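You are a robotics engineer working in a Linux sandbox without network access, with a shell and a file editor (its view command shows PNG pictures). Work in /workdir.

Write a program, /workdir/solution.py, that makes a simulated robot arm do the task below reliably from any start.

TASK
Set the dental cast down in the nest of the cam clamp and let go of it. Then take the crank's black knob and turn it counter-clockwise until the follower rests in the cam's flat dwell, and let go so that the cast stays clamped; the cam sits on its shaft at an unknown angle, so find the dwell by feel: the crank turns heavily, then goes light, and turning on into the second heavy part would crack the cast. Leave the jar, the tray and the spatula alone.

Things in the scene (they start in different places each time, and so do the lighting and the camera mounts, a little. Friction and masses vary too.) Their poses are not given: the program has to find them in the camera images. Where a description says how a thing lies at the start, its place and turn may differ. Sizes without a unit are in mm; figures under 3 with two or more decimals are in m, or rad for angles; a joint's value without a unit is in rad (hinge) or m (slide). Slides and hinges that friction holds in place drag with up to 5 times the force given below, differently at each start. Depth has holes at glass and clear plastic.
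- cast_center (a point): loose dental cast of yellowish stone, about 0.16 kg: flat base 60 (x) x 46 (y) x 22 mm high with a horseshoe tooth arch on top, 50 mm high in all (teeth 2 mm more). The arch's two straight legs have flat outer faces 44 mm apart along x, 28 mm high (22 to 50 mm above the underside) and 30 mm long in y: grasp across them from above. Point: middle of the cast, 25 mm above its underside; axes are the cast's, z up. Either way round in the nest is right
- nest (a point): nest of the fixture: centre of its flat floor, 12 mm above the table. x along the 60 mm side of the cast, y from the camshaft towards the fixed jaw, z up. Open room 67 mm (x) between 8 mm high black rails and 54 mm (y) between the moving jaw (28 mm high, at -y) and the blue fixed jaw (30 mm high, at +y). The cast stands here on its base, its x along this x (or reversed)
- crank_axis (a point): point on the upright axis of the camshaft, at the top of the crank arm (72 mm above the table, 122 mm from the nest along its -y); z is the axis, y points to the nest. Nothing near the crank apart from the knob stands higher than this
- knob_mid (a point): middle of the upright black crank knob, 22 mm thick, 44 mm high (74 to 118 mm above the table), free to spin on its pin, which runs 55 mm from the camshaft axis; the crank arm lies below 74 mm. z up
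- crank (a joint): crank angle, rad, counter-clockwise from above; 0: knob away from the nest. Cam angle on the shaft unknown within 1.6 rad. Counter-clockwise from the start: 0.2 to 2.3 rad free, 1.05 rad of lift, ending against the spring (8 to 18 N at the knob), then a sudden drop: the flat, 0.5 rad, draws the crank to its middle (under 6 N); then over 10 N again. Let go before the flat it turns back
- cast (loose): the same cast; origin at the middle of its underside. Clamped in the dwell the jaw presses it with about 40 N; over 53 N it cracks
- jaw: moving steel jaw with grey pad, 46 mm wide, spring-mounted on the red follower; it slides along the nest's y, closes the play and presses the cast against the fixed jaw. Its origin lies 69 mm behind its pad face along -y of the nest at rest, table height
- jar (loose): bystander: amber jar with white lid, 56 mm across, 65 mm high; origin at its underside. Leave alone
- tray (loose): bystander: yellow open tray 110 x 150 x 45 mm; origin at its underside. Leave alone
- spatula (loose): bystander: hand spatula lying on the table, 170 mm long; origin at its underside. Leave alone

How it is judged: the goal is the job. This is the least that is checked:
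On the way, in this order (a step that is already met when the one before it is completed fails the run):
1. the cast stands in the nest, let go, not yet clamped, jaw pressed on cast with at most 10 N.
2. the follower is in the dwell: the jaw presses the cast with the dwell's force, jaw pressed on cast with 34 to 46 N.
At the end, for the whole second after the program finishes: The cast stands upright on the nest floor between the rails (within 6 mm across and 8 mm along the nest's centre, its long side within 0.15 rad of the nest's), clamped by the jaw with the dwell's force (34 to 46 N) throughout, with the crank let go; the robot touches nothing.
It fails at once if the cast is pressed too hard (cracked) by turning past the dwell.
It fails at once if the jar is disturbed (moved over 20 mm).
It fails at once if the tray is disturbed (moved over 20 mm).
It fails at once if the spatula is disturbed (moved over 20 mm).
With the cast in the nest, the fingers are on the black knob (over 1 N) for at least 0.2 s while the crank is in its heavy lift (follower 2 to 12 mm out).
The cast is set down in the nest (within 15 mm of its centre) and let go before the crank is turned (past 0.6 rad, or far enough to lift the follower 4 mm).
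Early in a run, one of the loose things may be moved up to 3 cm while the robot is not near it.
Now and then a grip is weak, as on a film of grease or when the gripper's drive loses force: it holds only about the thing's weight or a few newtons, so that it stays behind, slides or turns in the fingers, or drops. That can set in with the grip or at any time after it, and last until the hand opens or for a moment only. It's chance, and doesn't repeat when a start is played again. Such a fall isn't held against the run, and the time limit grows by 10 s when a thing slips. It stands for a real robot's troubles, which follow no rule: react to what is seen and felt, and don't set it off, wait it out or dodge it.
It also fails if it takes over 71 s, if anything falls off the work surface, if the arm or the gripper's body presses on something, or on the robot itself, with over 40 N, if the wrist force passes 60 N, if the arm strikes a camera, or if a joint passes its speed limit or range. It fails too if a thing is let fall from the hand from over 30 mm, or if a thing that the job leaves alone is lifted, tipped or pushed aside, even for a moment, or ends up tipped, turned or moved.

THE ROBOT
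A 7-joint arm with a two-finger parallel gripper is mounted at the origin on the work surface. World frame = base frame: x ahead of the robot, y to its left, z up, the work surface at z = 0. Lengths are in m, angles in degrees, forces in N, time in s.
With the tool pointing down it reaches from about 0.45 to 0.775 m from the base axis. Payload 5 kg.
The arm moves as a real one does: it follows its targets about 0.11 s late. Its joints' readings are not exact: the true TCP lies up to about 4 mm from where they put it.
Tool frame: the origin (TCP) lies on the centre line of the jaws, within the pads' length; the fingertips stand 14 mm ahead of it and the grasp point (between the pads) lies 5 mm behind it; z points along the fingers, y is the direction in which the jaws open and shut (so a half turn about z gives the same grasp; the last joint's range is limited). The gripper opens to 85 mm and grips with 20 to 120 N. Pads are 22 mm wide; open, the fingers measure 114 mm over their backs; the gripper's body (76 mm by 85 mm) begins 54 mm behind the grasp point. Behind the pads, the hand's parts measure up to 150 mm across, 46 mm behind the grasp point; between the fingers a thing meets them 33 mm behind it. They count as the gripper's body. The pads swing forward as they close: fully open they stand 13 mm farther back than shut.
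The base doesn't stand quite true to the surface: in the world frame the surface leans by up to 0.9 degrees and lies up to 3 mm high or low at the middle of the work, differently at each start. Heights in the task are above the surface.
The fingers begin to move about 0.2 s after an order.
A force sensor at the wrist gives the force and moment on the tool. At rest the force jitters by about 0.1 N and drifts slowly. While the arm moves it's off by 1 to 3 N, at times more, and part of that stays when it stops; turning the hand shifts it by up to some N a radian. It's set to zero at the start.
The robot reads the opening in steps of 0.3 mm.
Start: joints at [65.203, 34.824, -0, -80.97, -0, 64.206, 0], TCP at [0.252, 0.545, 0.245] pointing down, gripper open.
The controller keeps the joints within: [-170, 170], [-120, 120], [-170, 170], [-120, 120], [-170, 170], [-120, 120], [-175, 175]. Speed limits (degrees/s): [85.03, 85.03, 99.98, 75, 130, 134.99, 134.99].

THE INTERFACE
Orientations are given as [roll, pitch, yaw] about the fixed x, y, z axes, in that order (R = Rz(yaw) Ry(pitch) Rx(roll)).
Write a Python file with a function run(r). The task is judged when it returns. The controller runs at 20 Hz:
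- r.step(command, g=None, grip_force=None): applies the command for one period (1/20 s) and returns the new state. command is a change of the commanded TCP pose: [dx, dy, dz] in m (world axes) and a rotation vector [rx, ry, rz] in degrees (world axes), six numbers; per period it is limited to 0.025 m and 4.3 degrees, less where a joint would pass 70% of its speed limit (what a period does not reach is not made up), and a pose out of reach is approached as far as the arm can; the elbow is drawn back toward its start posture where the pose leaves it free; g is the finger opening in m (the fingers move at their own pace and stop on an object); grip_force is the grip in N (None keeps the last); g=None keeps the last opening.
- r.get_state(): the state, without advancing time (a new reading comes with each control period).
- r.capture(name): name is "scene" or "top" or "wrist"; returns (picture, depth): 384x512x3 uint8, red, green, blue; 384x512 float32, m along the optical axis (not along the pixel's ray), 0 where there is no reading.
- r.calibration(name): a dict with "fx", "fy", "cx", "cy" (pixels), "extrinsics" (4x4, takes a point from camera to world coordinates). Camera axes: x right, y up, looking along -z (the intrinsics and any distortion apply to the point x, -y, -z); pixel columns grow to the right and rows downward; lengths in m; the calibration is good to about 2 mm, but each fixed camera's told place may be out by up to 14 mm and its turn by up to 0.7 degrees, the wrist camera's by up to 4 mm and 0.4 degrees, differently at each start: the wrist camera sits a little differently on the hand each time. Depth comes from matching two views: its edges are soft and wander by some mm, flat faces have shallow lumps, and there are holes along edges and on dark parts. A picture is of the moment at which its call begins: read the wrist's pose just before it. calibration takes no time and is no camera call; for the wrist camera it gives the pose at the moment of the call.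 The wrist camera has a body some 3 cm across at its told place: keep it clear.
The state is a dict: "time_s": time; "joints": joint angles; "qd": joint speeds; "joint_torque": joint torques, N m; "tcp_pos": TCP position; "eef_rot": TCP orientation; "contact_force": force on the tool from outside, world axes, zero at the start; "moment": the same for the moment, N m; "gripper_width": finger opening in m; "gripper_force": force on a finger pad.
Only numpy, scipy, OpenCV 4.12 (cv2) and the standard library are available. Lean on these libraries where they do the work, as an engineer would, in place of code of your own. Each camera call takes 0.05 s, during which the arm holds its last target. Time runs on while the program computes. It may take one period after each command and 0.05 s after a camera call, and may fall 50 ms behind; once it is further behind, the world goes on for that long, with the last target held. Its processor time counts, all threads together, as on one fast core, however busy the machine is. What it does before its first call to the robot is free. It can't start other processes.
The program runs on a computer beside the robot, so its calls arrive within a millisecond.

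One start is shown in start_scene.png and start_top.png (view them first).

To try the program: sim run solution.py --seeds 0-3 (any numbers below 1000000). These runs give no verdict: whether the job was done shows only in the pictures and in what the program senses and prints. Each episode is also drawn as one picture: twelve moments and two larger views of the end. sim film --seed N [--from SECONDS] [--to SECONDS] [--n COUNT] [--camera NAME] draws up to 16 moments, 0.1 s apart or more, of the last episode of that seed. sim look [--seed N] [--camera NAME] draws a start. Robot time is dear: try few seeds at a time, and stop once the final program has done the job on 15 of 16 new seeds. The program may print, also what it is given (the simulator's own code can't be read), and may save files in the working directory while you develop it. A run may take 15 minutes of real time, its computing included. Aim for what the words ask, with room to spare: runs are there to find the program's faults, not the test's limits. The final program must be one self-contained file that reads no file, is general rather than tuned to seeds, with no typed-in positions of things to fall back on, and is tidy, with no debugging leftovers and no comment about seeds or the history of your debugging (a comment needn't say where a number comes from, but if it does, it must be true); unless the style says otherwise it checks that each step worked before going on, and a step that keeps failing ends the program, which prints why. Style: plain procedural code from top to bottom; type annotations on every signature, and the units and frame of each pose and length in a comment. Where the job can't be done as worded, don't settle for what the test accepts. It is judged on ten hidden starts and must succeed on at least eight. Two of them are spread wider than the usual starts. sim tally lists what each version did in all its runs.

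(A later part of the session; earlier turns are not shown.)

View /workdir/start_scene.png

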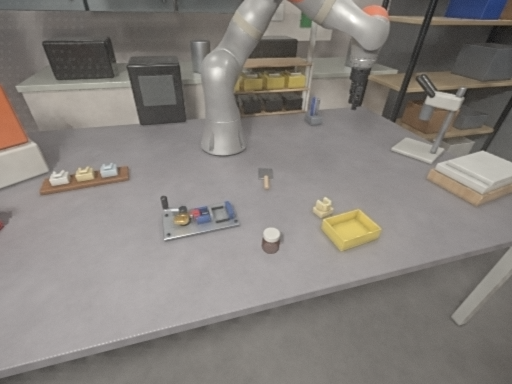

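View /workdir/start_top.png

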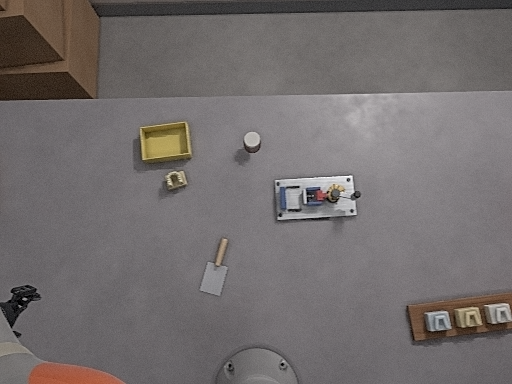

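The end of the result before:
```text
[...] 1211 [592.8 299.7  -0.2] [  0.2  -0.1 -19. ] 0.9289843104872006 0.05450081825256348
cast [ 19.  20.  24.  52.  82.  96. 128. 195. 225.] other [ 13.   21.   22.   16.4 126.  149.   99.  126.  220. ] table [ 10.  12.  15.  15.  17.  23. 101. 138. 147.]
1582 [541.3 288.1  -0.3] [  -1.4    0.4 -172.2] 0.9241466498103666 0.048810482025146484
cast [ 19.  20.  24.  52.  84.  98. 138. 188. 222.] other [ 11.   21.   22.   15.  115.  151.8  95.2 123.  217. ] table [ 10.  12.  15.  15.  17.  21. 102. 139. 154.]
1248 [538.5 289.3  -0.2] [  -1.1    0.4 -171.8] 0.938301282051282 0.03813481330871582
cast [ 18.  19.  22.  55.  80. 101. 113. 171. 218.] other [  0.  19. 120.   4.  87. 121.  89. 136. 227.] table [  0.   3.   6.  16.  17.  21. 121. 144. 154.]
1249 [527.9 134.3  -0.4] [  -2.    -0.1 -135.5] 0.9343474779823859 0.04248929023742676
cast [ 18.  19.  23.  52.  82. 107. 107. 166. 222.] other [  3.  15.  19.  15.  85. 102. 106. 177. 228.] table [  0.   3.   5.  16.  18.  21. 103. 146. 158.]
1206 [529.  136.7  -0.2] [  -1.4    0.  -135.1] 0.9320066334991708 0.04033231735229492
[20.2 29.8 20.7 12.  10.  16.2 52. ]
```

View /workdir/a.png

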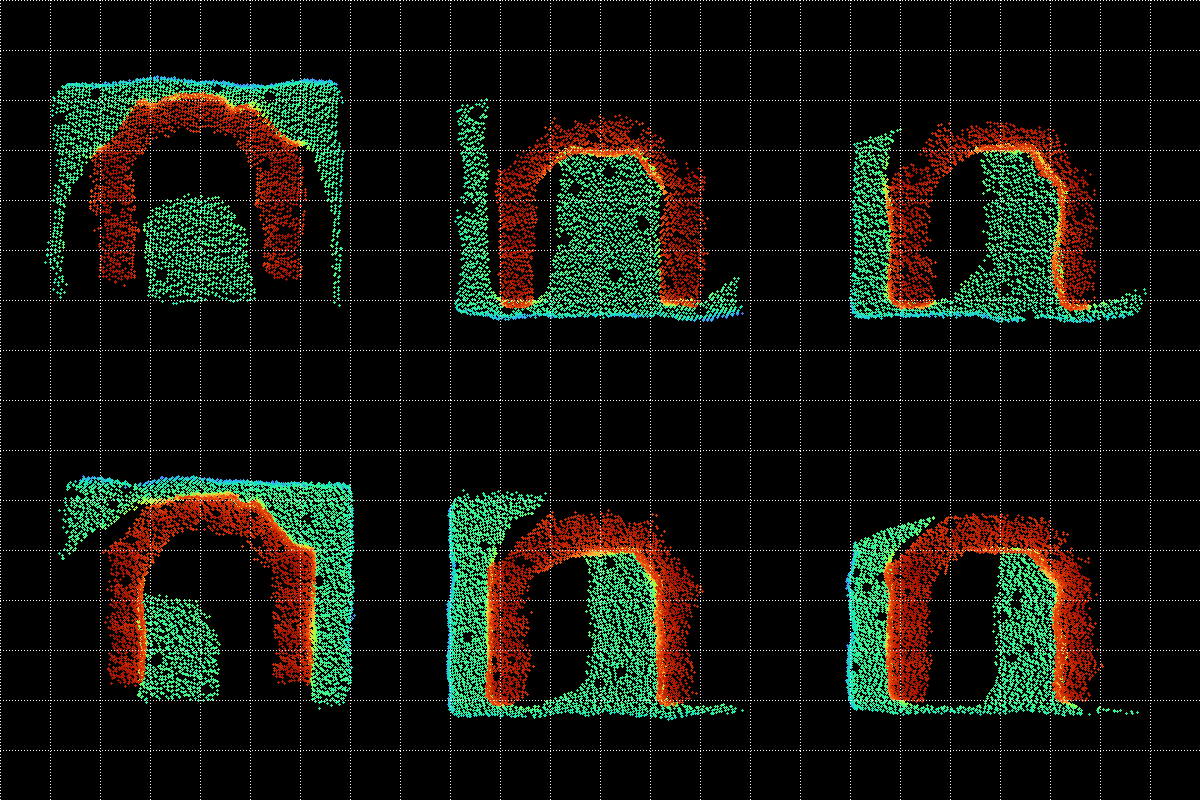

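```bash
cd /workdir; cat > solution.py <<'E'
"""Set the dental cast in the cam clamp's nest and crank the cam into its dwell by feel.

Lengths are in m, angles in rad, forces in N and times in s. A pose is a 4x4 matrix that takes
points from the thing's frame to the world (robot base) frame unless a comment says otherwise.
A "height" is measured from the table; "z" is the world coordinate.
Tool frame: origin at the TCP, z along the fingers, y the closing direction, wrist camera at +x.
Cast frame: origin at the middle of the underside, x along the long side, z up, arch closed at +y.
Nest frame: origin at the centre of the floor, y towards the fixed jaw, z up.
"""
from typing import Any, NamedTuple

import cv2
import numpy as np
from scipy import ndimage
from scipy.optimize import least_squares
from scipy.spatial.transform import Rotation

PERIOD = 0.05                       # s, one control period
WRIST_RANGE = np.radians(165)       # rad, usable hand yaw either side of the arm's bearing

NEST_HEIGHT = 0.012                 # m above the table
FIXED_JAW_HEIGHT = 0.042            # m above the table, top face
MOVING_JAW_HEIGHT = 0.040           # m above the table, top face
HUB_HEIGHT = 0.072                  # m above the table, top face
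FIXED_JAW_Y = 0.035                 # m, nest frame, middle of the fixed jaw
HUB_Y = -0.122                      # m, nest frame, camshaft axis
HUB_RADIUS = 0.014                  # m
CRANK_RADIUS = 0.055                # m, camshaft axis to knob axis
KNOB_WIDTH = 0.022                  # m
ARCH_WIDTH = 0.044                  # m, across the legs

CAST_MIDDLE = np.array([0.0, 0.0, 0.030])       # m, cast frame, middle of what the camera sees
CAST_GRASP = np.array([0.0, -0.004, 0.041])     # m, cast frame, TCP when gripping the legs
KNOB_GRASP_HEIGHT = 0.100           # m above the table, TCP when gripping the knob
LOOK_HEIGHT = 0.170                 # m above the table, TCP for looking and travel; clears the knob
OPEN = 0.085                        # m, finger opening that keeps the camera's view free
CAST_OPENING = 0.062                # m, finger opening around the arch
KNOB_OPENING = 0.050                # m, finger opening around the knob
CAST_GRIP = 40.0                    # N
KNOB_GRIP = 50.0                    # N

HEAVY = 6.0                         # N at the knob that marks the lift against the spring
JAMMED = 28.0                       # N at the knob, more than the lift ever takes
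INTO_DWELL = 0.18                   # rad turned on after the drop; the flat is 0.5 rad long
ATTEMPTS = 4


class Failure(Exception):
    """A step cannot be completed; the message says why."""


class View(NamedTuple):
    points: np.ndarray      # m, world frame, one point per pixel
    height: np.ndarray      # m above the table per pixel, NaN where there is no depth
    hsv: np.ndarray         # OpenCV hue, saturation and value per pixel
    smooth: np.ndarray      # pixels that are not on a depth edge
    table: np.ndarray       # (a, b, c) of the table plane z = a x + b y + c, world frame, m
    tool: np.ndarray        # tool pose when the picture was taken


# ---------------------------------------------------------------- geometry

def wrap(angle: float) -> float:
    """The same angle (rad) within -pi..pi."""
    return (angle + np.pi) % (2 * np.pi) - np.pi


def bearing(vector: np.ndarray) -> float:
    """Angle (rad) of a vector's x, y part, counter-clockwise from x."""
    return float(np.arctan2(vector[1], vector[0]))


def direction(angle: float) -> np.ndarray:
    """Level unit vector at an angle (rad) counter-clockwise from x."""
    return np.array([np.cos(angle), np.sin(angle), 0.0])


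def make_pose(position: np.ndarray, rotation: Rotation) -> np.ndarray:
    """Pose from a position (m) and a rotation, both in the parent frame."""
    pose = np.eye(4)
    pose[:3, :3], pose[:3, 3] = rotation.as_matrix(), position
    return pose


def to_world(pose: np.ndarray, points: np.ndarray) -> np.ndarray:
    """Points (m) from the pose's own frame to its parent frame."""
    return points @ pose[:3, :3].T + pose[:3, 3]


def to_local(pose: np.ndarray, points: np.ndarray) -> np.ndarray:
    """Points (m) from the pose's parent frame to its own frame."""
    return (points - pose[:3, 3]) @ pose[:3, :3]


def raised(pose: np.ndarray, rise: float) -> np.ndarray:
    """The pose shifted by rise (m) along world z."""
    return make_pose(np.array([0.0, 0.0, rise]), Rotation.identity()) @ pose


def tilt(pose: np.ndarray) -> float:
    """Angle (rad) between the pose's z axis and straight up."""
    return float(np.arccos(np.clip(pose[2, 2], -1.0, 1.0)))


def above_table(table: np.ndarray, place: np.ndarray, height: float) -> np.ndarray:
    """World point (m) at a height (m) above the table at the x, y of place (m, world)."""
    return np.array([place[0], place[1], table @ [place[0], place[1], 1.0] + height])


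def hand_down(position: np.ndarray, yaw: float) -> np.ndarray:
    """Tool pose pointing down at position (m, world), its yaw (rad) kept in the wrist's range."""
    yaw = bearing(position) + np.clip(wrap(yaw - bearing(position)), -WRIST_RANGE, WRIST_RANGE)
    return make_pose(position, Rotation.from_euler("xyz", [np.pi, 0.0, yaw]))


def wrist_turn(tool: np.ndarray) -> float:
    """Yaw (rad) of a tool pose relative to the arm's bearing: about minus the last joint."""
    return wrap(bearing(tool[:3, 0]) - bearing(tool[:3, 3]))


def hand_fixed_error(first: np.ndarray, first_tool: np.ndarray,
                     second: np.ndarray, second_tool: np.ndarray) -> np.ndarray:
    """Tool-frame error of a sensor that gave two world readings of one thing at two hand yaws."""
    error = np.linalg.solve((first_tool - second_tool)[:2, :2], (first - second)[:2])
    return np.append(error, 0.0)


# ---------------------------------------------------------------- motion

def tool_pose(state: dict) -> np.ndarray:
    """Measured tool pose."""
    return make_pose(state["tcp_pos"], Rotation.from_euler("xyz", state["eef_rot"], degrees=True))


def step_between(r: Any, start: np.ndarray, end: np.ndarray) -> dict:
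    """Command the change from one tool pose to the next for one period."""
    turn = Rotation.from_matrix(end[:3, :3] @ start[:3, :3].T).as_rotvec(degrees=True)
    return r.step(np.concatenate([end[:3, 3] - start[:3, 3], turn]))


def hold(r: Any, seconds: float) -> np.ndarray:
    """Hold still and return the mean wrist force (N, world axes) of the last few periods."""
    forces = [r.step(np.zeros(6))["contact_force"] for _ in range(round(seconds / PERIOD))]
    return np.mean(forces[-3:], axis=0)


def plan(start: np.ndarray, goal: np.ndarray, speed: float) -> list[np.ndarray]:
    """Tool poses, one per period, sweeping round the base at no more than speed (m/s)."""
    a, b = (np.array([np.hypot(*p[:2, 3]), bearing(p[:3, 3]), p[2, 3]]) for p in (start, goal))
    reach, sweep, climb = b - a     # m, rad, m
    twist = wrist_turn(goal) - wrist_turn(start)
    yawed = Rotation.from_euler("z", sweep + twist) * Rotation.from_matrix(start[:3, :3])
    lean = (yawed.inv() * Rotation.from_matrix(goal[:3, :3])).as_rotvec()
    seconds = max(np.linalg.norm([reach, sweep * max(a[0], b[0]), climb]) / speed,
                  abs(reach) / 0.14, abs(climb) / 0.2, abs(sweep) / 0.75, abs(twist) / 1.4,
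                  abs(sweep + twist) / 1.4, np.linalg.norm(lean) / 0.5)
    pace = np.convolve(np.ones(int(seconds / PERIOD) + 1), np.hanning(8)[1:-1])
    path = [start]
    for share in np.cumsum(pace) / pace.sum():
        radius, angle, z = a + share * (b - a)
        rotation = (Rotation.from_euler("z", share * (sweep + twist))
                    * Rotation.from_matrix(start[:3, :3]) * Rotation.from_rotvec(share * lean))
        path.append(make_pose(radius * direction(angle) + [0.0, 0.0, z], rotation))
    return path


def move(r: Any, goal: np.ndarray, speed: float = 0.4, max_force: float = 25.0,
         holding: bool = False) -> bool:
    """Move the tool to a pose at speed (m/s) and come to rest there.

    Stops short and returns False if the upward force grows by max_force (N) or,
    when holding the cast, if the fingers lose it.
    """
    state = r.get_state()
    rest_force = state["contact_force"][2]
    for _ in range(2):
        path = plan(tool_pose(state), goal, speed)
        for here, there in zip(path, path[1:] + [None] * 5 if False else path[1:]):
            state = step_between(r, here, there)
            if state["contact_force"][2] - rest_force > max_force:
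                step_between(r, there, tool_pose(state))
                hold(r, 0.25)
                return False
            if holding and not grips(state, ARCH_WIDTH):
                hold(r, 0.4)
                return False
        hold(r, 0.25)
        state = r.get_state()
        if np.linalg.norm(state["tcp_pos"] - goal[:3, 3]) < 0.002:
            break
    return True


def rise_to(r: Any, z: float) -> None:
    """Lift the tool straight up to world z (m) if it is lower."""
    tool = tool_pose(r.get_state())
    if tool[2, 3] < z - 0.005:
        move(r, raised(tool, z - tool[2, 3]))


def set_fingers(r: Any, opening: float, force: float) -> None:
    """Drive the fingers to an opening (m) with a force (N) and wait until they stop."""
    widths = [r.step(np.zeros(6), opening, force)["gripper_width"] for _ in range(8)]
    while np.ptp(widths[-3:]) > 0.0005 and len(widths) < 40:
        widths.append(r.step(np.zeros(6))["gripper_width"])


def grips(state: dict, width: float) -> bool:
    """Whether the fingers stand at the width (m) of the thing they should hold."""
    return abs(state["gripper_width"] - width) < 0.004


# ---------------------------------------------------------------- perception

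def look(r: Any, camera: str, table: np.ndarray | None = None) -> View:
    """Take a picture; the table plane (see View) is fitted to it unless one is given."""
    tool, calibration = tool_pose(r.get_state()), r.calibration(camera)
    picture, depth = r.capture(camera)
    rows, columns = np.indices(depth.shape)
    rays = np.dstack([(columns - calibration["cx"]) / calibration["fx"],
                      (calibration["cy"] - rows) / calibration["fy"], -np.ones(depth.shape)])
    points = to_world(np.asarray(calibration["extrinsics"]), rays * depth[..., None])
    if table is None:
        low = points[::4, ::4][(depth[::4, ::4] > 0) & (abs(points[::4, ::4, 2]) < 0.04)]
        if len(low) < 500:
            raise Failure(f"the {camera} camera does not see the table")
        terms = np.column_stack([low[:, :2], np.ones(len(low))])
        table = np.array([0.0, 0.0, np.percentile(low[:, 2], 35)])
        for band in (0.008, 0.005, 0.004, 0.003, 0.003):    # m
            flat = abs(terms @ table - low[:, 2]) < band
            table = np.linalg.lstsq(terms[flat], low[flat, 2], rcond=None)[0]
    height = np.where(depth > 0, points[..., 2] - points[..., :2] @ table[:2] - table[2], np.nan)
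    smooth = cv2.morphologyEx(depth, cv2.MORPH_GRADIENT, np.ones((3, 3))) < 0.008
    hsv = cv2.cvtColor(cv2.blur(picture, (3, 3)), cv2.COLOR_RGB2HSV)
    return View(points, height, hsv, smooth, table, tool)


def blobs(mask: np.ndarray, least: int) -> list[np.ndarray]:
    """The connected parts of a pixel mask that have at least so many pixels, largest first."""
    labels, _ = ndimage.label(mask)
    sizes = np.bincount(labels.ravel())
    return [labels == i for i in np.argsort(-sizes) if i > 0 and sizes[i] >= least]


def footprint(points: np.ndarray) -> tuple[np.ndarray, np.ndarray]:
    """Centre (m, world x, y) and short and long side (m) of the box round points seen from above."""
    centre, sides, _ = cv2.minAreaRect(points[:, :2].astype(np.float32))
    return np.array(centre), np.sort(sides)


def distance_from(view: View, place: np.ndarray) -> np.ndarray:
    """Level distance (m) of every pixel's point from place (m, world)."""
    return np.linalg.norm(view.points[..., :2] - place[:2], axis=-1)


def is_blue(view: View) -> np.ndarray:
    """Pixels with the colour of the fixed jaw and the follower's guides."""
    return cv2.inRange(view.hsv, (100, 60, 25), (128, 255, 255)) > 0


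def is_stone(view: View) -> np.ndarray:
    """Pixels with the colour of the cast, which is paler than the tray and the brass cam."""
    return cv2.inRange(view.hsv, (12, 32, 40), (35, 120, 255)) > 0


def in_reach(view: View) -> np.ndarray:
    """Pixels of things that stand on the table in front of the robot, within or near its reach."""
    radius = distance_from(view, np.zeros(2))
    return ((radius > 0.3) & (radius < 0.9) & (view.points[..., 0] > 0.1)
            & (view.height > 0.007) & (view.height < 0.14))


def survey_fixture(top: View) -> np.ndarray:
    """Rough nest pose from the top camera: the plate-sized thing with blue parts."""
    things = [b for b in blobs(in_reach(top), 800) if footprint(top.points[b])[1][0] > 0.11]
    blue = is_blue(top) & (top.height > 0.02)
    plate = max(things, key=lambda b: np.sum(b & blue), default=None)
    if plate is None or np.sum(plate & blue) < 10:
        raise Failure("the top camera does not show the fixture")
    outline = top.points[plate][:, :2]
    centre = outline.mean(axis=0)
    along = np.linalg.svd(outline - centre, full_matrices=False)[2][0]
    along *= np.sign(along @ (top.points[plate & blue][:, :2].mean(axis=0) - centre))
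    nest = above_table(top.table, centre + 0.06 * along, NEST_HEIGHT)   # 0.06 m off the middle
    return make_pose(nest, Rotation.from_euler("z", bearing(along) - np.pi / 2))


def survey_cast(top: View) -> np.ndarray:
    """Rough place of the cast (m, world) from the top camera: a lone stone-coloured lump."""
    standing = in_reach(top) & (top.height > 0.028)
    best, best_misfit = None, 1.0
    for blob in blobs(standing, 50):
        centre, sides = footprint(top.points[blob])
        misfit = (np.mean(~is_stone(top)[blob]) + 15 * np.abs(sides - 0.05).max()
                  + 20 * abs(np.percentile(top.height[blob], 95) - 0.048))
        neighbours = standing & ~blob & (distance_from(top, centre) < 0.11) & (top.height > 0.044)
        misfit += 0.2 * (neighbours.sum() > 30)
        if misfit < best_misfit and np.hypot(*centre) < 0.8:
            best, best_misfit = centre, misfit
    if best is None:
        raise Failure("the top camera does not show the cast")
    return above_table(top.table, best, 0.0)


def find_hub(view: View, guess: np.ndarray) -> np.ndarray | None:
    """Top of the camshaft (m, world) near guess (m, world), from the round rim of the hub."""
    arm = (abs(view.height - HUB_HEIGHT) < 0.006) & (distance_from(view, guess) < 0.035)
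    found = blobs(arm, 300)
    if not found:
        return None
    solid = ndimage.binary_fill_holes(ndimage.binary_closing(found[0], iterations=2))
    widest = np.where(arm, ndimage.distance_transform_edt(solid), 0).argmax()
    rim = view.points[arm & solid & ~ndimage.binary_erosion(solid)][:, :2]
    fit = least_squares(lambda c: 1e3 * (np.linalg.norm(rim - c, axis=1) - HUB_RADIUS),
                        view.points.reshape(-1, 3)[widest, :2], loss="arctan", x_scale=1e-3)
    if np.mean(abs(fit.fun) < 2.0) < 0.35:      # residuals in mm
        return None
    return above_table(view.table, fit.x, HUB_HEIGHT)


def find_nest(view: View, guess: np.ndarray) -> np.ndarray | None:
    """Nest pose near the pose guess, from the blue fixed jaw and the crank's hub."""
    hub = find_hub(view, to_world(guess, np.array([0.0, HUB_Y, 0.0])))
    if hub is None:
        return None
    for blob in blobs(is_blue(view) & (abs(view.height - FIXED_JAW_HEIGHT) < 0.004), 300):
        jaw, sides = footprint(view.points[blob])
        span = jaw - hub[:2]
        if (np.abs(sides - [0.016, 0.070]).max() < 0.006
                and abs(np.linalg.norm(span) - (FIXED_JAW_Y - HUB_Y)) < 0.005):
            centre = jaw - FIXED_JAW_Y * span / np.linalg.norm(span)
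            return make_pose(above_table(view.table, centre, NEST_HEIGHT),
                             Rotation.from_euler("z", bearing(span) - np.pi / 2))
    return None


def find_knob(view: View, hub: np.ndarray) -> float:
    """Bearing (rad, world) of the knob from the hub (m, world, as this view places it)."""
    on_circle = abs(distance_from(view, hub) - CRANK_RADIUS) < 0.016
    top = view.points[on_circle & (view.height > 0.110) & (view.height < 0.122)]
    if len(top) < 60:
        raise Failure("the wrist camera does not show the knob")
    top = top[np.linalg.norm(top - np.median(top, axis=0), axis=1) < KNOB_WIDTH]
    return bearing(top.mean(axis=0) - hub)


def cast_distance(points: np.ndarray) -> np.ndarray:
    """Approximate signed distance (mm) of points (m, cast frame) from the cast's surface."""
    x, y, z = 1e3 * abs(points[..., 0]), 1e3 * points[..., 1], 1e3 * points[..., 2]     # mm
    base = np.max([x - 30, abs(y) - 23, abs(z - 11) - 11], axis=0)
    outside = np.max([x - 22, y - 20, (x + y - 30) / np.sqrt(2), -y - 21], axis=0)
    hollow = np.max([x - 12, y - 10, (x + y - 16) / np.sqrt(2)], axis=0)
    return np.minimum(base, np.max([outside, -hollow, z - 52, 11 - z], axis=0))


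def fit_cast(points: np.ndarray, start: np.ndarray) -> tuple[np.ndarray, float]:
    """Cast pose fitted to points (m, world) from a start pose, and the share of them it explains."""
    local = to_local(start, points) - CAST_MIDDLE
    arm = 30.0      # mm, scales the turn so that all six unknowns are in mm

    fit = least_squares(
        lambda u: cast_distance((local - u[:3] / 1e3) @ Rotation.from_rotvec(u[3:] / arm).as_matrix()
                                + CAST_MIDDLE),
        np.zeros(6), loss="cauchy", max_nfev=30)
    turn = Rotation.from_rotvec(fit.x[3:] / arm)
    shift = CAST_MIDDLE + fit.x[:3] / 1e3 - turn.apply(CAST_MIDDLE)
    return start @ make_pose(shift, turn), float(np.mean(abs(fit.fun) < 1.5))


def search_cast(points: np.ndarray, turns: Rotation, tries: int) -> tuple[np.ndarray, float]:
    """Best fit_cast result from the most promising of the given orientations (world)."""
    middle = np.append(footprint(points)[0], np.percentile(points[:, 2], 97) - 0.023)
    starts = [make_pose(middle - turn.apply(CAST_MIDDLE), turn) for turn in turns]
    starts.sort(key=lambda pose: np.minimum(abs(cast_distance(to_local(pose, points))), 5).mean())
    best = (starts[0], 0.0)
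    for start in starts[:tries]:
        best = max(best, fit_cast(points, start), key=lambda result: result[1])
        if best[1] > 0.88:
            break
    return best


def thinned(points: np.ndarray) -> np.ndarray:
    """Some 600 of the points, evenly picked."""
    return points[::max(1, len(points) // 600)]


def find_cast(view: View) -> np.ndarray | None:
    """Pose of the cast wherever it rests in a wrist view."""
    stone = is_stone(view) & (view.height > 0.008) & (view.height < 0.105)
    lumps = []
    for blob in blobs(stone, 1000):
        points = view.points[blob & view.smooth]
        if len(points) > 600:
            short, long = footprint(points)[1]
            if short > 0.033 and long < 0.11 and np.nanmax(view.height[blob]) > 0.04:
                lumps.append(thinned(points))
    upright = Rotation.from_euler("z", np.arange(0, 360, 15)[:, None], degrees=True)
    for turns, tries in ((upright, 4), (Rotation.random(600, random_state=0), 12)):
        for points in lumps:
            pose, share = search_cast(points, turns, tries)
            if share > 0.8:
                return pose
    return None


def find_held_cast(view: View, held: np.ndarray) -> np.ndarray | None:
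    """Pose of the cast in the tool frame, starting from where it was last seen (tool frame)."""
    expected = view.tool @ held
    near = np.linalg.norm(view.points - to_world(expected, CAST_MIDDLE), axis=-1) < 0.055
    points = view.points[near & view.smooth & is_stone(view) & np.isfinite(view.height)]
    if len(points) < 1000:
        return None
    for sunk in (0.0, 0.008, 0.016):    # m that it may have slid down
        pose, share = fit_cast(thinned(points), raised(expected, -sunk))
        if share > 0.75:
            return np.linalg.inv(view.tool) @ pose
    return None


def is_seated(cast: np.ndarray, nest: np.ndarray) -> bool:
    """Whether a cast pose stands on the nest's floor between the rails and the jaws."""
    local = np.linalg.inv(nest) @ cast
    offset = to_world(local, CAST_MIDDLE) - CAST_MIDDLE     # m, nest frame
    return bool(np.all(abs(offset) < [0.0055, 0.0065, 0.0025])
                and tilt(local) < np.radians(5) and abs(local[1, 0]) < 0.13)


def is_clamped(view: View, nest: np.ndarray) -> bool:
    """Whether the moving jaw stands in the strip that is empty until it presses the cast."""
    x, y, _ = to_local(nest, view.points[abs(view.height - MOVING_JAW_HEIGHT) < 0.003]).T
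    face = y[(abs(x) < 0.02) & (y > -0.040) & (y < -0.015)]     # m, nest frame
    print("jaw", len(face), np.percentile(face, [5, 50, 95]) if len(face) else None)
    return len(face) > 100 and np.percentile(face, 90) > -0.024


# ---------------------------------------------------------------- the cast

def fixture_viewpoint(nest: np.ndarray, yaw: float, along: float) -> np.ndarray:
    """Tool pose with a yaw (rad, world) for looking at the fixture from along (m, nest y)."""
    return hand_down(to_world(nest, np.array([0.0, along, LOOK_HEIGHT - NEST_HEIGHT])), yaw)


def placing_yaw(nest: np.ndarray) -> float:
    """Hand yaw (rad, world) for the nest: camera over the fixed jaw if the wrist allows it."""
    yaw = bearing(nest[:3, 1])
    return yaw if abs(wrap(yaw - bearing(nest[:3, 3]))) < WRIST_RANGE - 0.2 else yaw + np.pi


def locate_nest(r: Any, guess: np.ndarray) -> tuple[np.ndarray, View]:
    """Nest pose as the wrist camera sees it at the placing yaw, and the view that gave it."""
    for along in (-0.06, -0.06, -0.09, -0.04):      # m, nest y
        move(r, fixture_viewpoint(guess, placing_yaw(guess), along))
        view = look(r, "wrist")
        nest = find_nest(view, guess)
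        if nest is not None:
            if nest[:3, 1] @ guess[:3, 1] > np.cos(0.2):
                return nest, view
            guess = nest
    raise Failure("the wrist camera does not show the fixed jaw and the crank's hub")


def locate_cast(r: Any, place: np.ndarray, yaw: float, table: np.ndarray) -> np.ndarray:
    """Cast pose, looked for from above place (m, world) at a hand yaw (rad), then round about."""
    rise_to(r, above_table(table, place, LOOK_HEIGHT)[2])
    r.step(np.zeros(6), OPEN)
    for ahead, aside, height in ((0.0, 0.0, LOOK_HEIGHT - 0.02), (-0.07, 0.0, 0.23),
                                 (0.0, 0.1, 0.23), (0.0, -0.1, 0.23)):      # m, hand's axes
        spot = place + ahead * direction(yaw) + aside * direction(yaw + np.pi / 2)
        spot = np.clip(np.hypot(*spot[:2]), 0.42, 0.76) * direction(bearing(spot))
        move(r, hand_down(above_table(table, spot, height), yaw))
        cast = find_cast(look(r, "wrist"))
        if cast is not None:
            return cast
    raise Failure("the wrist camera does not show the cast")


def grasp_cast(r: Any, cast: np.ndarray, nest: np.ndarray) -> np.ndarray | None:
    """Grip the arch's legs. Returns the cast's pose in the tool frame, or None if it missed."""
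    if tilt(cast) > np.radians(45):
        raise Failure("the cast has fallen over and cannot be gripped from above")
    if tilt(cast) < np.radians(4):
        level = Rotation.from_euler("z", bearing(cast[:3, 0]))
        cast = make_pose(to_world(cast, CAST_MIDDLE) - level.apply(CAST_MIDDLE), level)
    grasps = [cast @ make_pose(CAST_GRASP, Rotation.from_euler("xz", [np.pi, turn]))
              for turn in (np.pi / 2, -np.pi / 2)]
    placing = wrap(placing_yaw(nest) - bearing(nest[:3, 3]))
    grasp = min(grasps, key=lambda g: abs(wrap(bearing(g[:3, 0]) - placing_yaw(nest)))
                + 10 * (abs(wrist_turn(g)) > WRIST_RANGE) + 0.1 * abs(wrist_turn(g) - placing))
    r.step(np.zeros(6), CAST_OPENING, CAST_GRIP)
    over = grasp @ make_pose(np.array([0.0, 0.0, -0.05]), Rotation.identity())
    if not (move(r, over, max_force=12.0) and move(r, grasp, speed=0.07, max_force=8.0)):
        print("The fingers met something on the way to the cast.")
        return None
    set_fingers(r, 0.0, CAST_GRIP)
    if not grips(r.get_state(), ARCH_WIDTH):
        print("The fingers did not close on the arch.")
        return None
    return np.linalg.inv(grasp) @ cast


def placing_pose(held: np.ndarray, nest: np.ndarray) -> np.ndarray:
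    """Tool pose that stands the held cast (pose in the tool frame) in the middle of the nest."""
    rotation = Rotation.from_euler("xyz", [np.pi, 0.0, placing_yaw(nest)])
    pitch = np.arctan2(held[0, 2], -held[2, 2])     # rad, cast's turn between the pads
    if abs(pitch) > np.radians(3):
        rotation = rotation * Rotation.from_euler("y", pitch)
    return make_pose(to_world(nest, CAST_MIDDLE) - rotation.apply(to_world(held, CAST_MIDDLE)),
                     rotation)


def carrying_z(top: View, start: np.ndarray, goal: np.ndarray, cast: np.ndarray) -> float:
    """TCP z (m, world) at which the cast clears all between the tool poses start and goal.

    cast is where the top camera saw the cast itself (m, world).
    """
    tall = in_reach(top) & (top.height > MOVING_JAW_HEIGHT) & (distance_from(top, cast) > 0.05)
    route = np.array([pose[:2, 3] for pose in plan(start, goal, 0.3)])
    gaps = np.linalg.norm(top.points[tall][:, None, :2] - route, axis=-1).min(axis=1)
    highest = top.height[tall][gaps < 0.07].max(initial=0.048)      # m, tray and jaws at least
    return max(goal[2, 3] - NEST_HEIGHT + highest + 0.02, start[2, 3] + 0.035)


def lower_into_nest(r: Any, held: np.ndarray, nest: np.ndarray, table: np.ndarray) -> bool:
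    """From above the nest, lower the held cast (pose in the tool frame) until it is seated."""
    for _ in range(3):
        held = find_held_cast(look(r, "wrist", table), held)
        if held is None:
            return False
        goal = placing_pose(held, nest)
        print("held", held[:3, 3].round(4), Rotation.from_matrix(held[:3, :3]).as_euler("xyz", degrees=True).round(1))
        if not move(r, raised(goal, 0.037), speed=0.1, max_force=8.0, holding=True):
            return False
        if move(r, raised(goal, 0.004), speed=0.04, max_force=4.0, holding=True):
            move(r, raised(goal, -0.004), speed=0.01, max_force=3.0, holding=True)
        view = look(r, "wrist", table)
        held = find_held_cast(view, held)
        if held is None:
            return False
        print("down", (np.linalg.inv(nest) @ view.tool @ held)[:3, 3].round(4), (view.tool - goal)[:3, 3].round(4))
        if is_seated(view.tool @ held, nest):
            return True
        print("The cast did not reach the nest's floor; lifting it to aim again.")
        if not move(r, raised(view.tool, goal[2, 3] + 0.04 - view.tool[2, 3]), 0.1, holding=True):
            return False
    raise Failure("the cast will not go into the nest")


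def load_cast(r: Any, top: View, nest: np.ndarray, table: np.ndarray) -> None:
    """Bring the cast to the nest and let go of it; ends looking down on it."""
    first_place = place = survey_cast(top)
    yaw = placing_yaw(nest)
    for attempt in range(ATTEMPTS + 1):
        cast = locate_cast(r, place, yaw, table)
        print("cast", r.get_state()["time_s"], (np.linalg.inv(nest) @ cast)[:3, 3].round(4), np.degrees(tilt(cast)))
        if is_seated(cast, nest):
            return
        if attempt == ATTEMPTS:
            break
        held = grasp_cast(r, cast, nest)
        if held is not None:
            start, goal = tool_pose(r.get_state()), placing_pose(held, nest)
            z = carrying_z(top, start, goal, first_place)
            if not (move(r, raised(start, z - start[2, 3]), speed=0.15, holding=True)
                    and move(r, raised(goal, z - goal[2, 3]), speed=0.3, holding=True)
                    and lower_into_nest(r, held, nest, table)):
                print("The cast slipped from the fingers.")
        set_fingers(r, CAST_OPENING, CAST_GRIP)
        tool = tool_pose(r.get_state())
        place, yaw = tool[:3, 3], bearing(tool[:3, 0])
    raise Failure(f"the cast is not in the nest after {ATTEMPTS} attempts")


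# ---------------------------------------------------------------- the crank

def turn_to_dwell(r: Any, hub: np.ndarray, table: np.ndarray, force_zero: np.ndarray,
                  force_error: np.ndarray) -> bool:
    """Turn the gripped knob until the heavy lift is followed by the drop, and on into the flat.

    hub is the camshaft axis (m, world). The force sensor reads force_zero (N, world axes) plus
    force_error (N, tool frame) when nothing touches the hand. The hand turns with the crank, so
    that a pad pushes the knob, and gives way radially and vertically. Returns False if the grip
    is lost or no drop is felt.
    """
    state = r.get_state()
    command = tool_pose(state)
    centre = np.append(hub[:2], command[2, 3])          # m, world, centre of the TCP's circle
    angle = start = bearing(command[:3, 3] - centre)    # rad, world, commanded
    radius = np.linalg.norm(command[:3, 3] - centre)    # m
    twist = wrist_turn(command) + bearing(command[:3, 3]) - angle   # rad, hand yaw less crank's
    give = np.zeros(3)                                  # m, world, yielded so far
    rate, peak, heavy_from, drop_at = 0.0, 0.0, None, None
    efforts = [0.0] * 3                                 # N, recent forces against the turn
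    while drop_at is None or angle < drop_at + INTO_DWELL:
        tool = tool_pose(state)
        actual = angle + wrap(bearing(tool[:3, 3] - centre - give) - angle)
        force = state["contact_force"] - force_zero - tool[:3, :3] @ force_error
        efforts.append(-force @ direction(actual + np.pi / 2))
        effort = np.median(efforts[-3:])
        print("T %.2f %.3f ft %.1f fr %.1f fz %.1f w %.1f gf %.0f" % (state["time_s"], actual - start, efforts[-1], force @ direction(actual), force[2], state["gripper_width"] * 1e3, state["gripper_force"]), (give * 1e3).round(1))
        if not grips(state, KNOB_WIDTH):
            print("The knob slipped in the fingers.")
            return False
        if effort > JAMMED or np.linalg.norm(force) > 40.0:
            print("The crank is jammed.")
            return False
        if drop_at is None:
            peak = max(peak, effort)
            if heavy_from is None and effort > HEAVY:
                heavy_from = actual
            if heavy_from is not None and effort < 0.5 * peak:
                drop_at = actual
            elif actual > (start + 3.7 if heavy_from is None else heavy_from + 1.2):
                print("No drop was felt where one should have come.")
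                return False

        rate = min(rate + 0.1, 0.5 if peak < 0.7 * HEAVY else 0.25)     # rad/s
        angle += rate * PERIOD
        for axis in (direction(actual), np.array([0.0, 0.0, 1.0])):
            push = force @ axis
            give += axis * np.clip(4e-5 * (push - np.clip(push, -1.5, 1.5)), -4e-4, 4e-4)
        give = np.clip(give, -0.008, 0.008)
        arm = radius * direction(angle)
        position = centre + give + arm
        position[2] += table[:2] @ (arm - radius * direction(start))[:2]
        turned = np.clip(angle + twist - bearing(position), -WRIST_RANGE, WRIST_RANGE)
        goal = hand_down(position, bearing(position) + turned)
        state, command = step_between(r, command, goal), goal
    hold(r, 0.25)
    print(f"Felt the lift peak at {peak:.1f} N and drop after {drop_at - start:.2f} rad.")
    return True


def grasp_knob(r: Any, hub: np.ndarray, knob: float, table: np.ndarray,
               force_error: np.ndarray) -> np.ndarray | None:
    """Grip the knob, which lies at a bearing (rad, world) from the hub (m, world).

    Returns the force sensor's zero (N, world axes) less force_error (N, tool frame),
    or None if the grip failed.
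    """
    position = above_table(table, hub + CRANK_RADIUS * direction(knob), KNOB_GRASP_HEIGHT)
    # The wrist starts 1.9 rad back from its middle, to have room for the whole turn.
    yaw = min((knob, knob + np.pi), key=lambda y: abs(wrap(y - bearing(position)) + 1.9))
    grasp = hand_down(position, yaw)
    r.step(np.zeros(6), KNOB_OPENING, KNOB_GRIP)
    if not (move(r, raised(grasp, 0.045)) and move(r, grasp, speed=0.08, max_force=8.0)):
        print("The fingers met something on the way to the knob.")
        return None
    force_zero = hold(r, 0.15) - grasp[:3, :3] @ force_error
    set_fingers(r, 0.0, KNOB_GRIP)
    if not grips(r.get_state(), KNOB_WIDTH):
        print("The fingers did not close on the knob.")
        return None
    return force_zero


def clamp_cast(r: Any, nest: np.ndarray, nest_view: View) -> None:
    """Crank the cam into its dwell and let go. nest is the pose that nest_view gave."""
    first_hub = to_world(nest, np.array([0.0, HUB_Y, HUB_HEIGHT - NEST_HEIGHT]))
    first_force, first_tool = hold(r, 0.15), tool_pose(r.get_state())

    # Half a turn of the hand reveals the errors that the camera and force sensor carry with them.
    move(r, fixture_viewpoint(nest, placing_yaw(nest) + np.pi, HUB_Y + 0.02))
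    second_force, view = hold(r, 0.15), look(r, "wrist")
    second_hub = find_hub(view, first_hub)
    if second_hub is None:
        raise Failure("the wrist camera does not show the crank's hub")
    force_error = hand_fixed_error(first_force, first_tool, second_force, view.tool)
    camera_error = hand_fixed_error(first_hub, nest_view.tool, second_hub, view.tool)
    hub = second_hub - view.tool[:3, :3] @ camera_error
    table = (nest_view.table + view.table) / 2
    print("errors", force_error.round(2), camera_error.round(4))

    for _ in range(ATTEMPTS):
        knob = find_knob(view, hub + view.tool[:3, :3] @ camera_error)
        force_zero = grasp_knob(r, hub, knob, table, force_error)
        if force_zero is not None:
            turn_to_dwell(r, hub, table, force_zero, force_error)
        set_fingers(r, KNOB_OPENING, KNOB_GRIP)
        rise_to(r, above_table(table, hub, LOOK_HEIGHT)[2])
        r.step(np.zeros(6), OPEN)

        # Anywhere but in the dwell the free crank turns back and the jaw opens.
        move(r, fixture_viewpoint(nest, bearing(tool_pose(r.get_state())[:3, 0]), -0.05))
        view = look(r, "wrist")
        seen_nest = nest.copy()
        seen_nest[:3, 3] += (view.tool - nest_view.tool)[:3, :3] @ camera_error
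        cast = find_cast(view)
        print("final", None if cast is None else (np.linalg.inv(seen_nest) @ cast)[:3, 3].round(4))
        if is_clamped(view, seen_nest):
            return
        print("The jaw is not clamping the cast.")
    raise Failure(f"the cam is not in its dwell after {ATTEMPTS} attempts")


def run(r: Any) -> None:
    """Do the job, or print why it could not be done."""
    try:
        top = look(r, "top")
        nest, nest_view = locate_nest(r, survey_fixture(top))
        load_cast(r, top, nest, nest_view.table)
        clamp_cast(r, nest, nest_view)
        print("Done: the cast is clamped in the nest.")
    except Failure as failure:
        print(f"Stopped: {failure}.")
E
sed -i 's/zip(path, path\[1:\] + \[None\] \* 5 if False else path\[1:\])/zip(path, path[1:])/' solution.py
cat > v.py <<'E'
import pickle,glob,time
from solution import *
np.set_printoptions(precision=4,suppress=True,linewidth=200)
class F:
    def __init__(s,cal,rgb,dep,st): s.a=cal,rgb,dep,st
    def get_state(s): return s.a[3]
    def calibration(s,n): return s.a[0]
    def capture(s,n): return s.a[1:3]
for f in sorted(glob.glob('d/start_*')):
    d=pickle.load(open(f,'rb'));t=time.time();v=look(F(*d['top'],d['s']),'top');n=survey_fixture(v);print(n[:3,3],np.degrees(bearing(n[:3,1])),survey_cast(v),time.time()-t)
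for f in sorted(glob.glob('d/w_*')):
    d=pickle.load(open(f,'rb'));g=survey_fixture(look(F(*d['top']),'top'));print('guess',g[:3,3])
    for k in ('nest','knob','knob2'):
        t=time.time();v=look(F(*d[k]),'wrist');h=find_hub(v,to_world(g,np.array([0,HUB_Y,0])));n=find_nest(v,g)
        print(k,h,None if n is None else (n[:3,3],np.degrees(bearing(n[:3,1])),np.linalg.norm((n[:3,3]-h)[:2]),is_clamped(v,n)),k!='nest' and find_knob(v,h),time.time()-t)
    for k in ('cast','cast2'):
        t=time.time();c=find_cast(look(F(*d[k]),'wrist'));print(c[:3,3],np.degrees([tilt(c),bearing(c[:3,0])]),time.time()-t)
E
python3 v.py
```

```text
[ 0.4594 -0.1567  0.0168] 75.15670421580049 [0.5365 0.286  0.0108] 0.4061307907104492
[ 0.4424 -0.0692  0.0088] 93.04125234360833 [ 0.3603  0.2449 -0.0053] 0.14281821250915527
[ 0.6319  0.0131 -0.0009] 104.81898076654984 [ 0.4993  0.1665 -0.0094] 0.14410185813903809
[ 0.489  -0.0392  0.0167] 73.28518272693101 [0.6082 0.3046 0.0078] 0.11311554908752441
[ 0.6173 -0.1439  0.0052] 79.92357016702034 [ 0.5615  0.2819 -0.0012] 0.13677239418029785
[ 0.5148 -0.0543  0.0052] 75.19756550289719 [ 0.5315  0.3075 -0.0076] 0.11231565475463867
guess [ 0.4893 -0.0388  0.0167]
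jaw 759 [-0.0386 -0.0309 -0.027 ]
nest [ 0.4508 -0.1512  0.075 ] (array([ 0.486 , -0.034 ,  0.0155]), np.float64(73.29691550788127), np.float64(0.1223678475815157), np.False_) False 0.1111447811126709
knob [ 0.4495 -0.1506  0.0742] None -2.445808508205791 0.10239529609680176
knob2 [ 0.4499 -0.1455  0.0745] None -2.392541498543677 0.14127182960510254
[0.595  0.2987 0.0068] [  0.7187 -19.9207] 0.05292057991027832
[0.5929 0.3    0.007 ] [  0.2329 -19.1771] 0.039282798767089844
guess [ 0.4586 -0.1569  0.0167]
jaw 702 [-0.0381 -0.0314 -0.0276]
nest [ 0.4193 -0.2731  0.0685] (array([ 0.4493, -0.1548,  0.0094]), np.float64(75.80189403057966), np.float64(0.12201989100348276), np.False_) False 0.09669303894042969
knob [ 0.4177 -0.2736  0.068 ] None -2.248577262855475 0.10462617874145508
knob2 [ 0.417  -0.2667  0.0683] None -2.1822368634116494 0.10216546058654785
[0.5411 0.288  0.0025] [   1.8598 -172.2253] 0.04467129707336426
[0.5387 0.2893 0.0028] [   1.6735 -172.2359] 0.03882169723510742
guess [ 0.6316  0.014  -0.0007]
nest [ 0.6701 -0.1079  0.0729] None False 0.1008138656616211
knob [ 0.6707 -0.1201  0.0722] None -1.525751965439446 0.09969043731689453
jaw 514 [-0.0388 -0.0338 -0.0281]
knob2 [ 0.6745 -0.1148  0.0725] (array([0.6423, 0.0033, 0.0128]), np.float64(105.28237071747667), np.float64(0.12239091876792474), np.False_) -1.482503228610235 0.14318466186523438
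[0.5276 0.1341 0.0012] [   2.3561 -135.6803] 0.03753781318664551
[0.529  0.1363 0.0014] [   1.472  -136.2536] 0.04203939437866211
```

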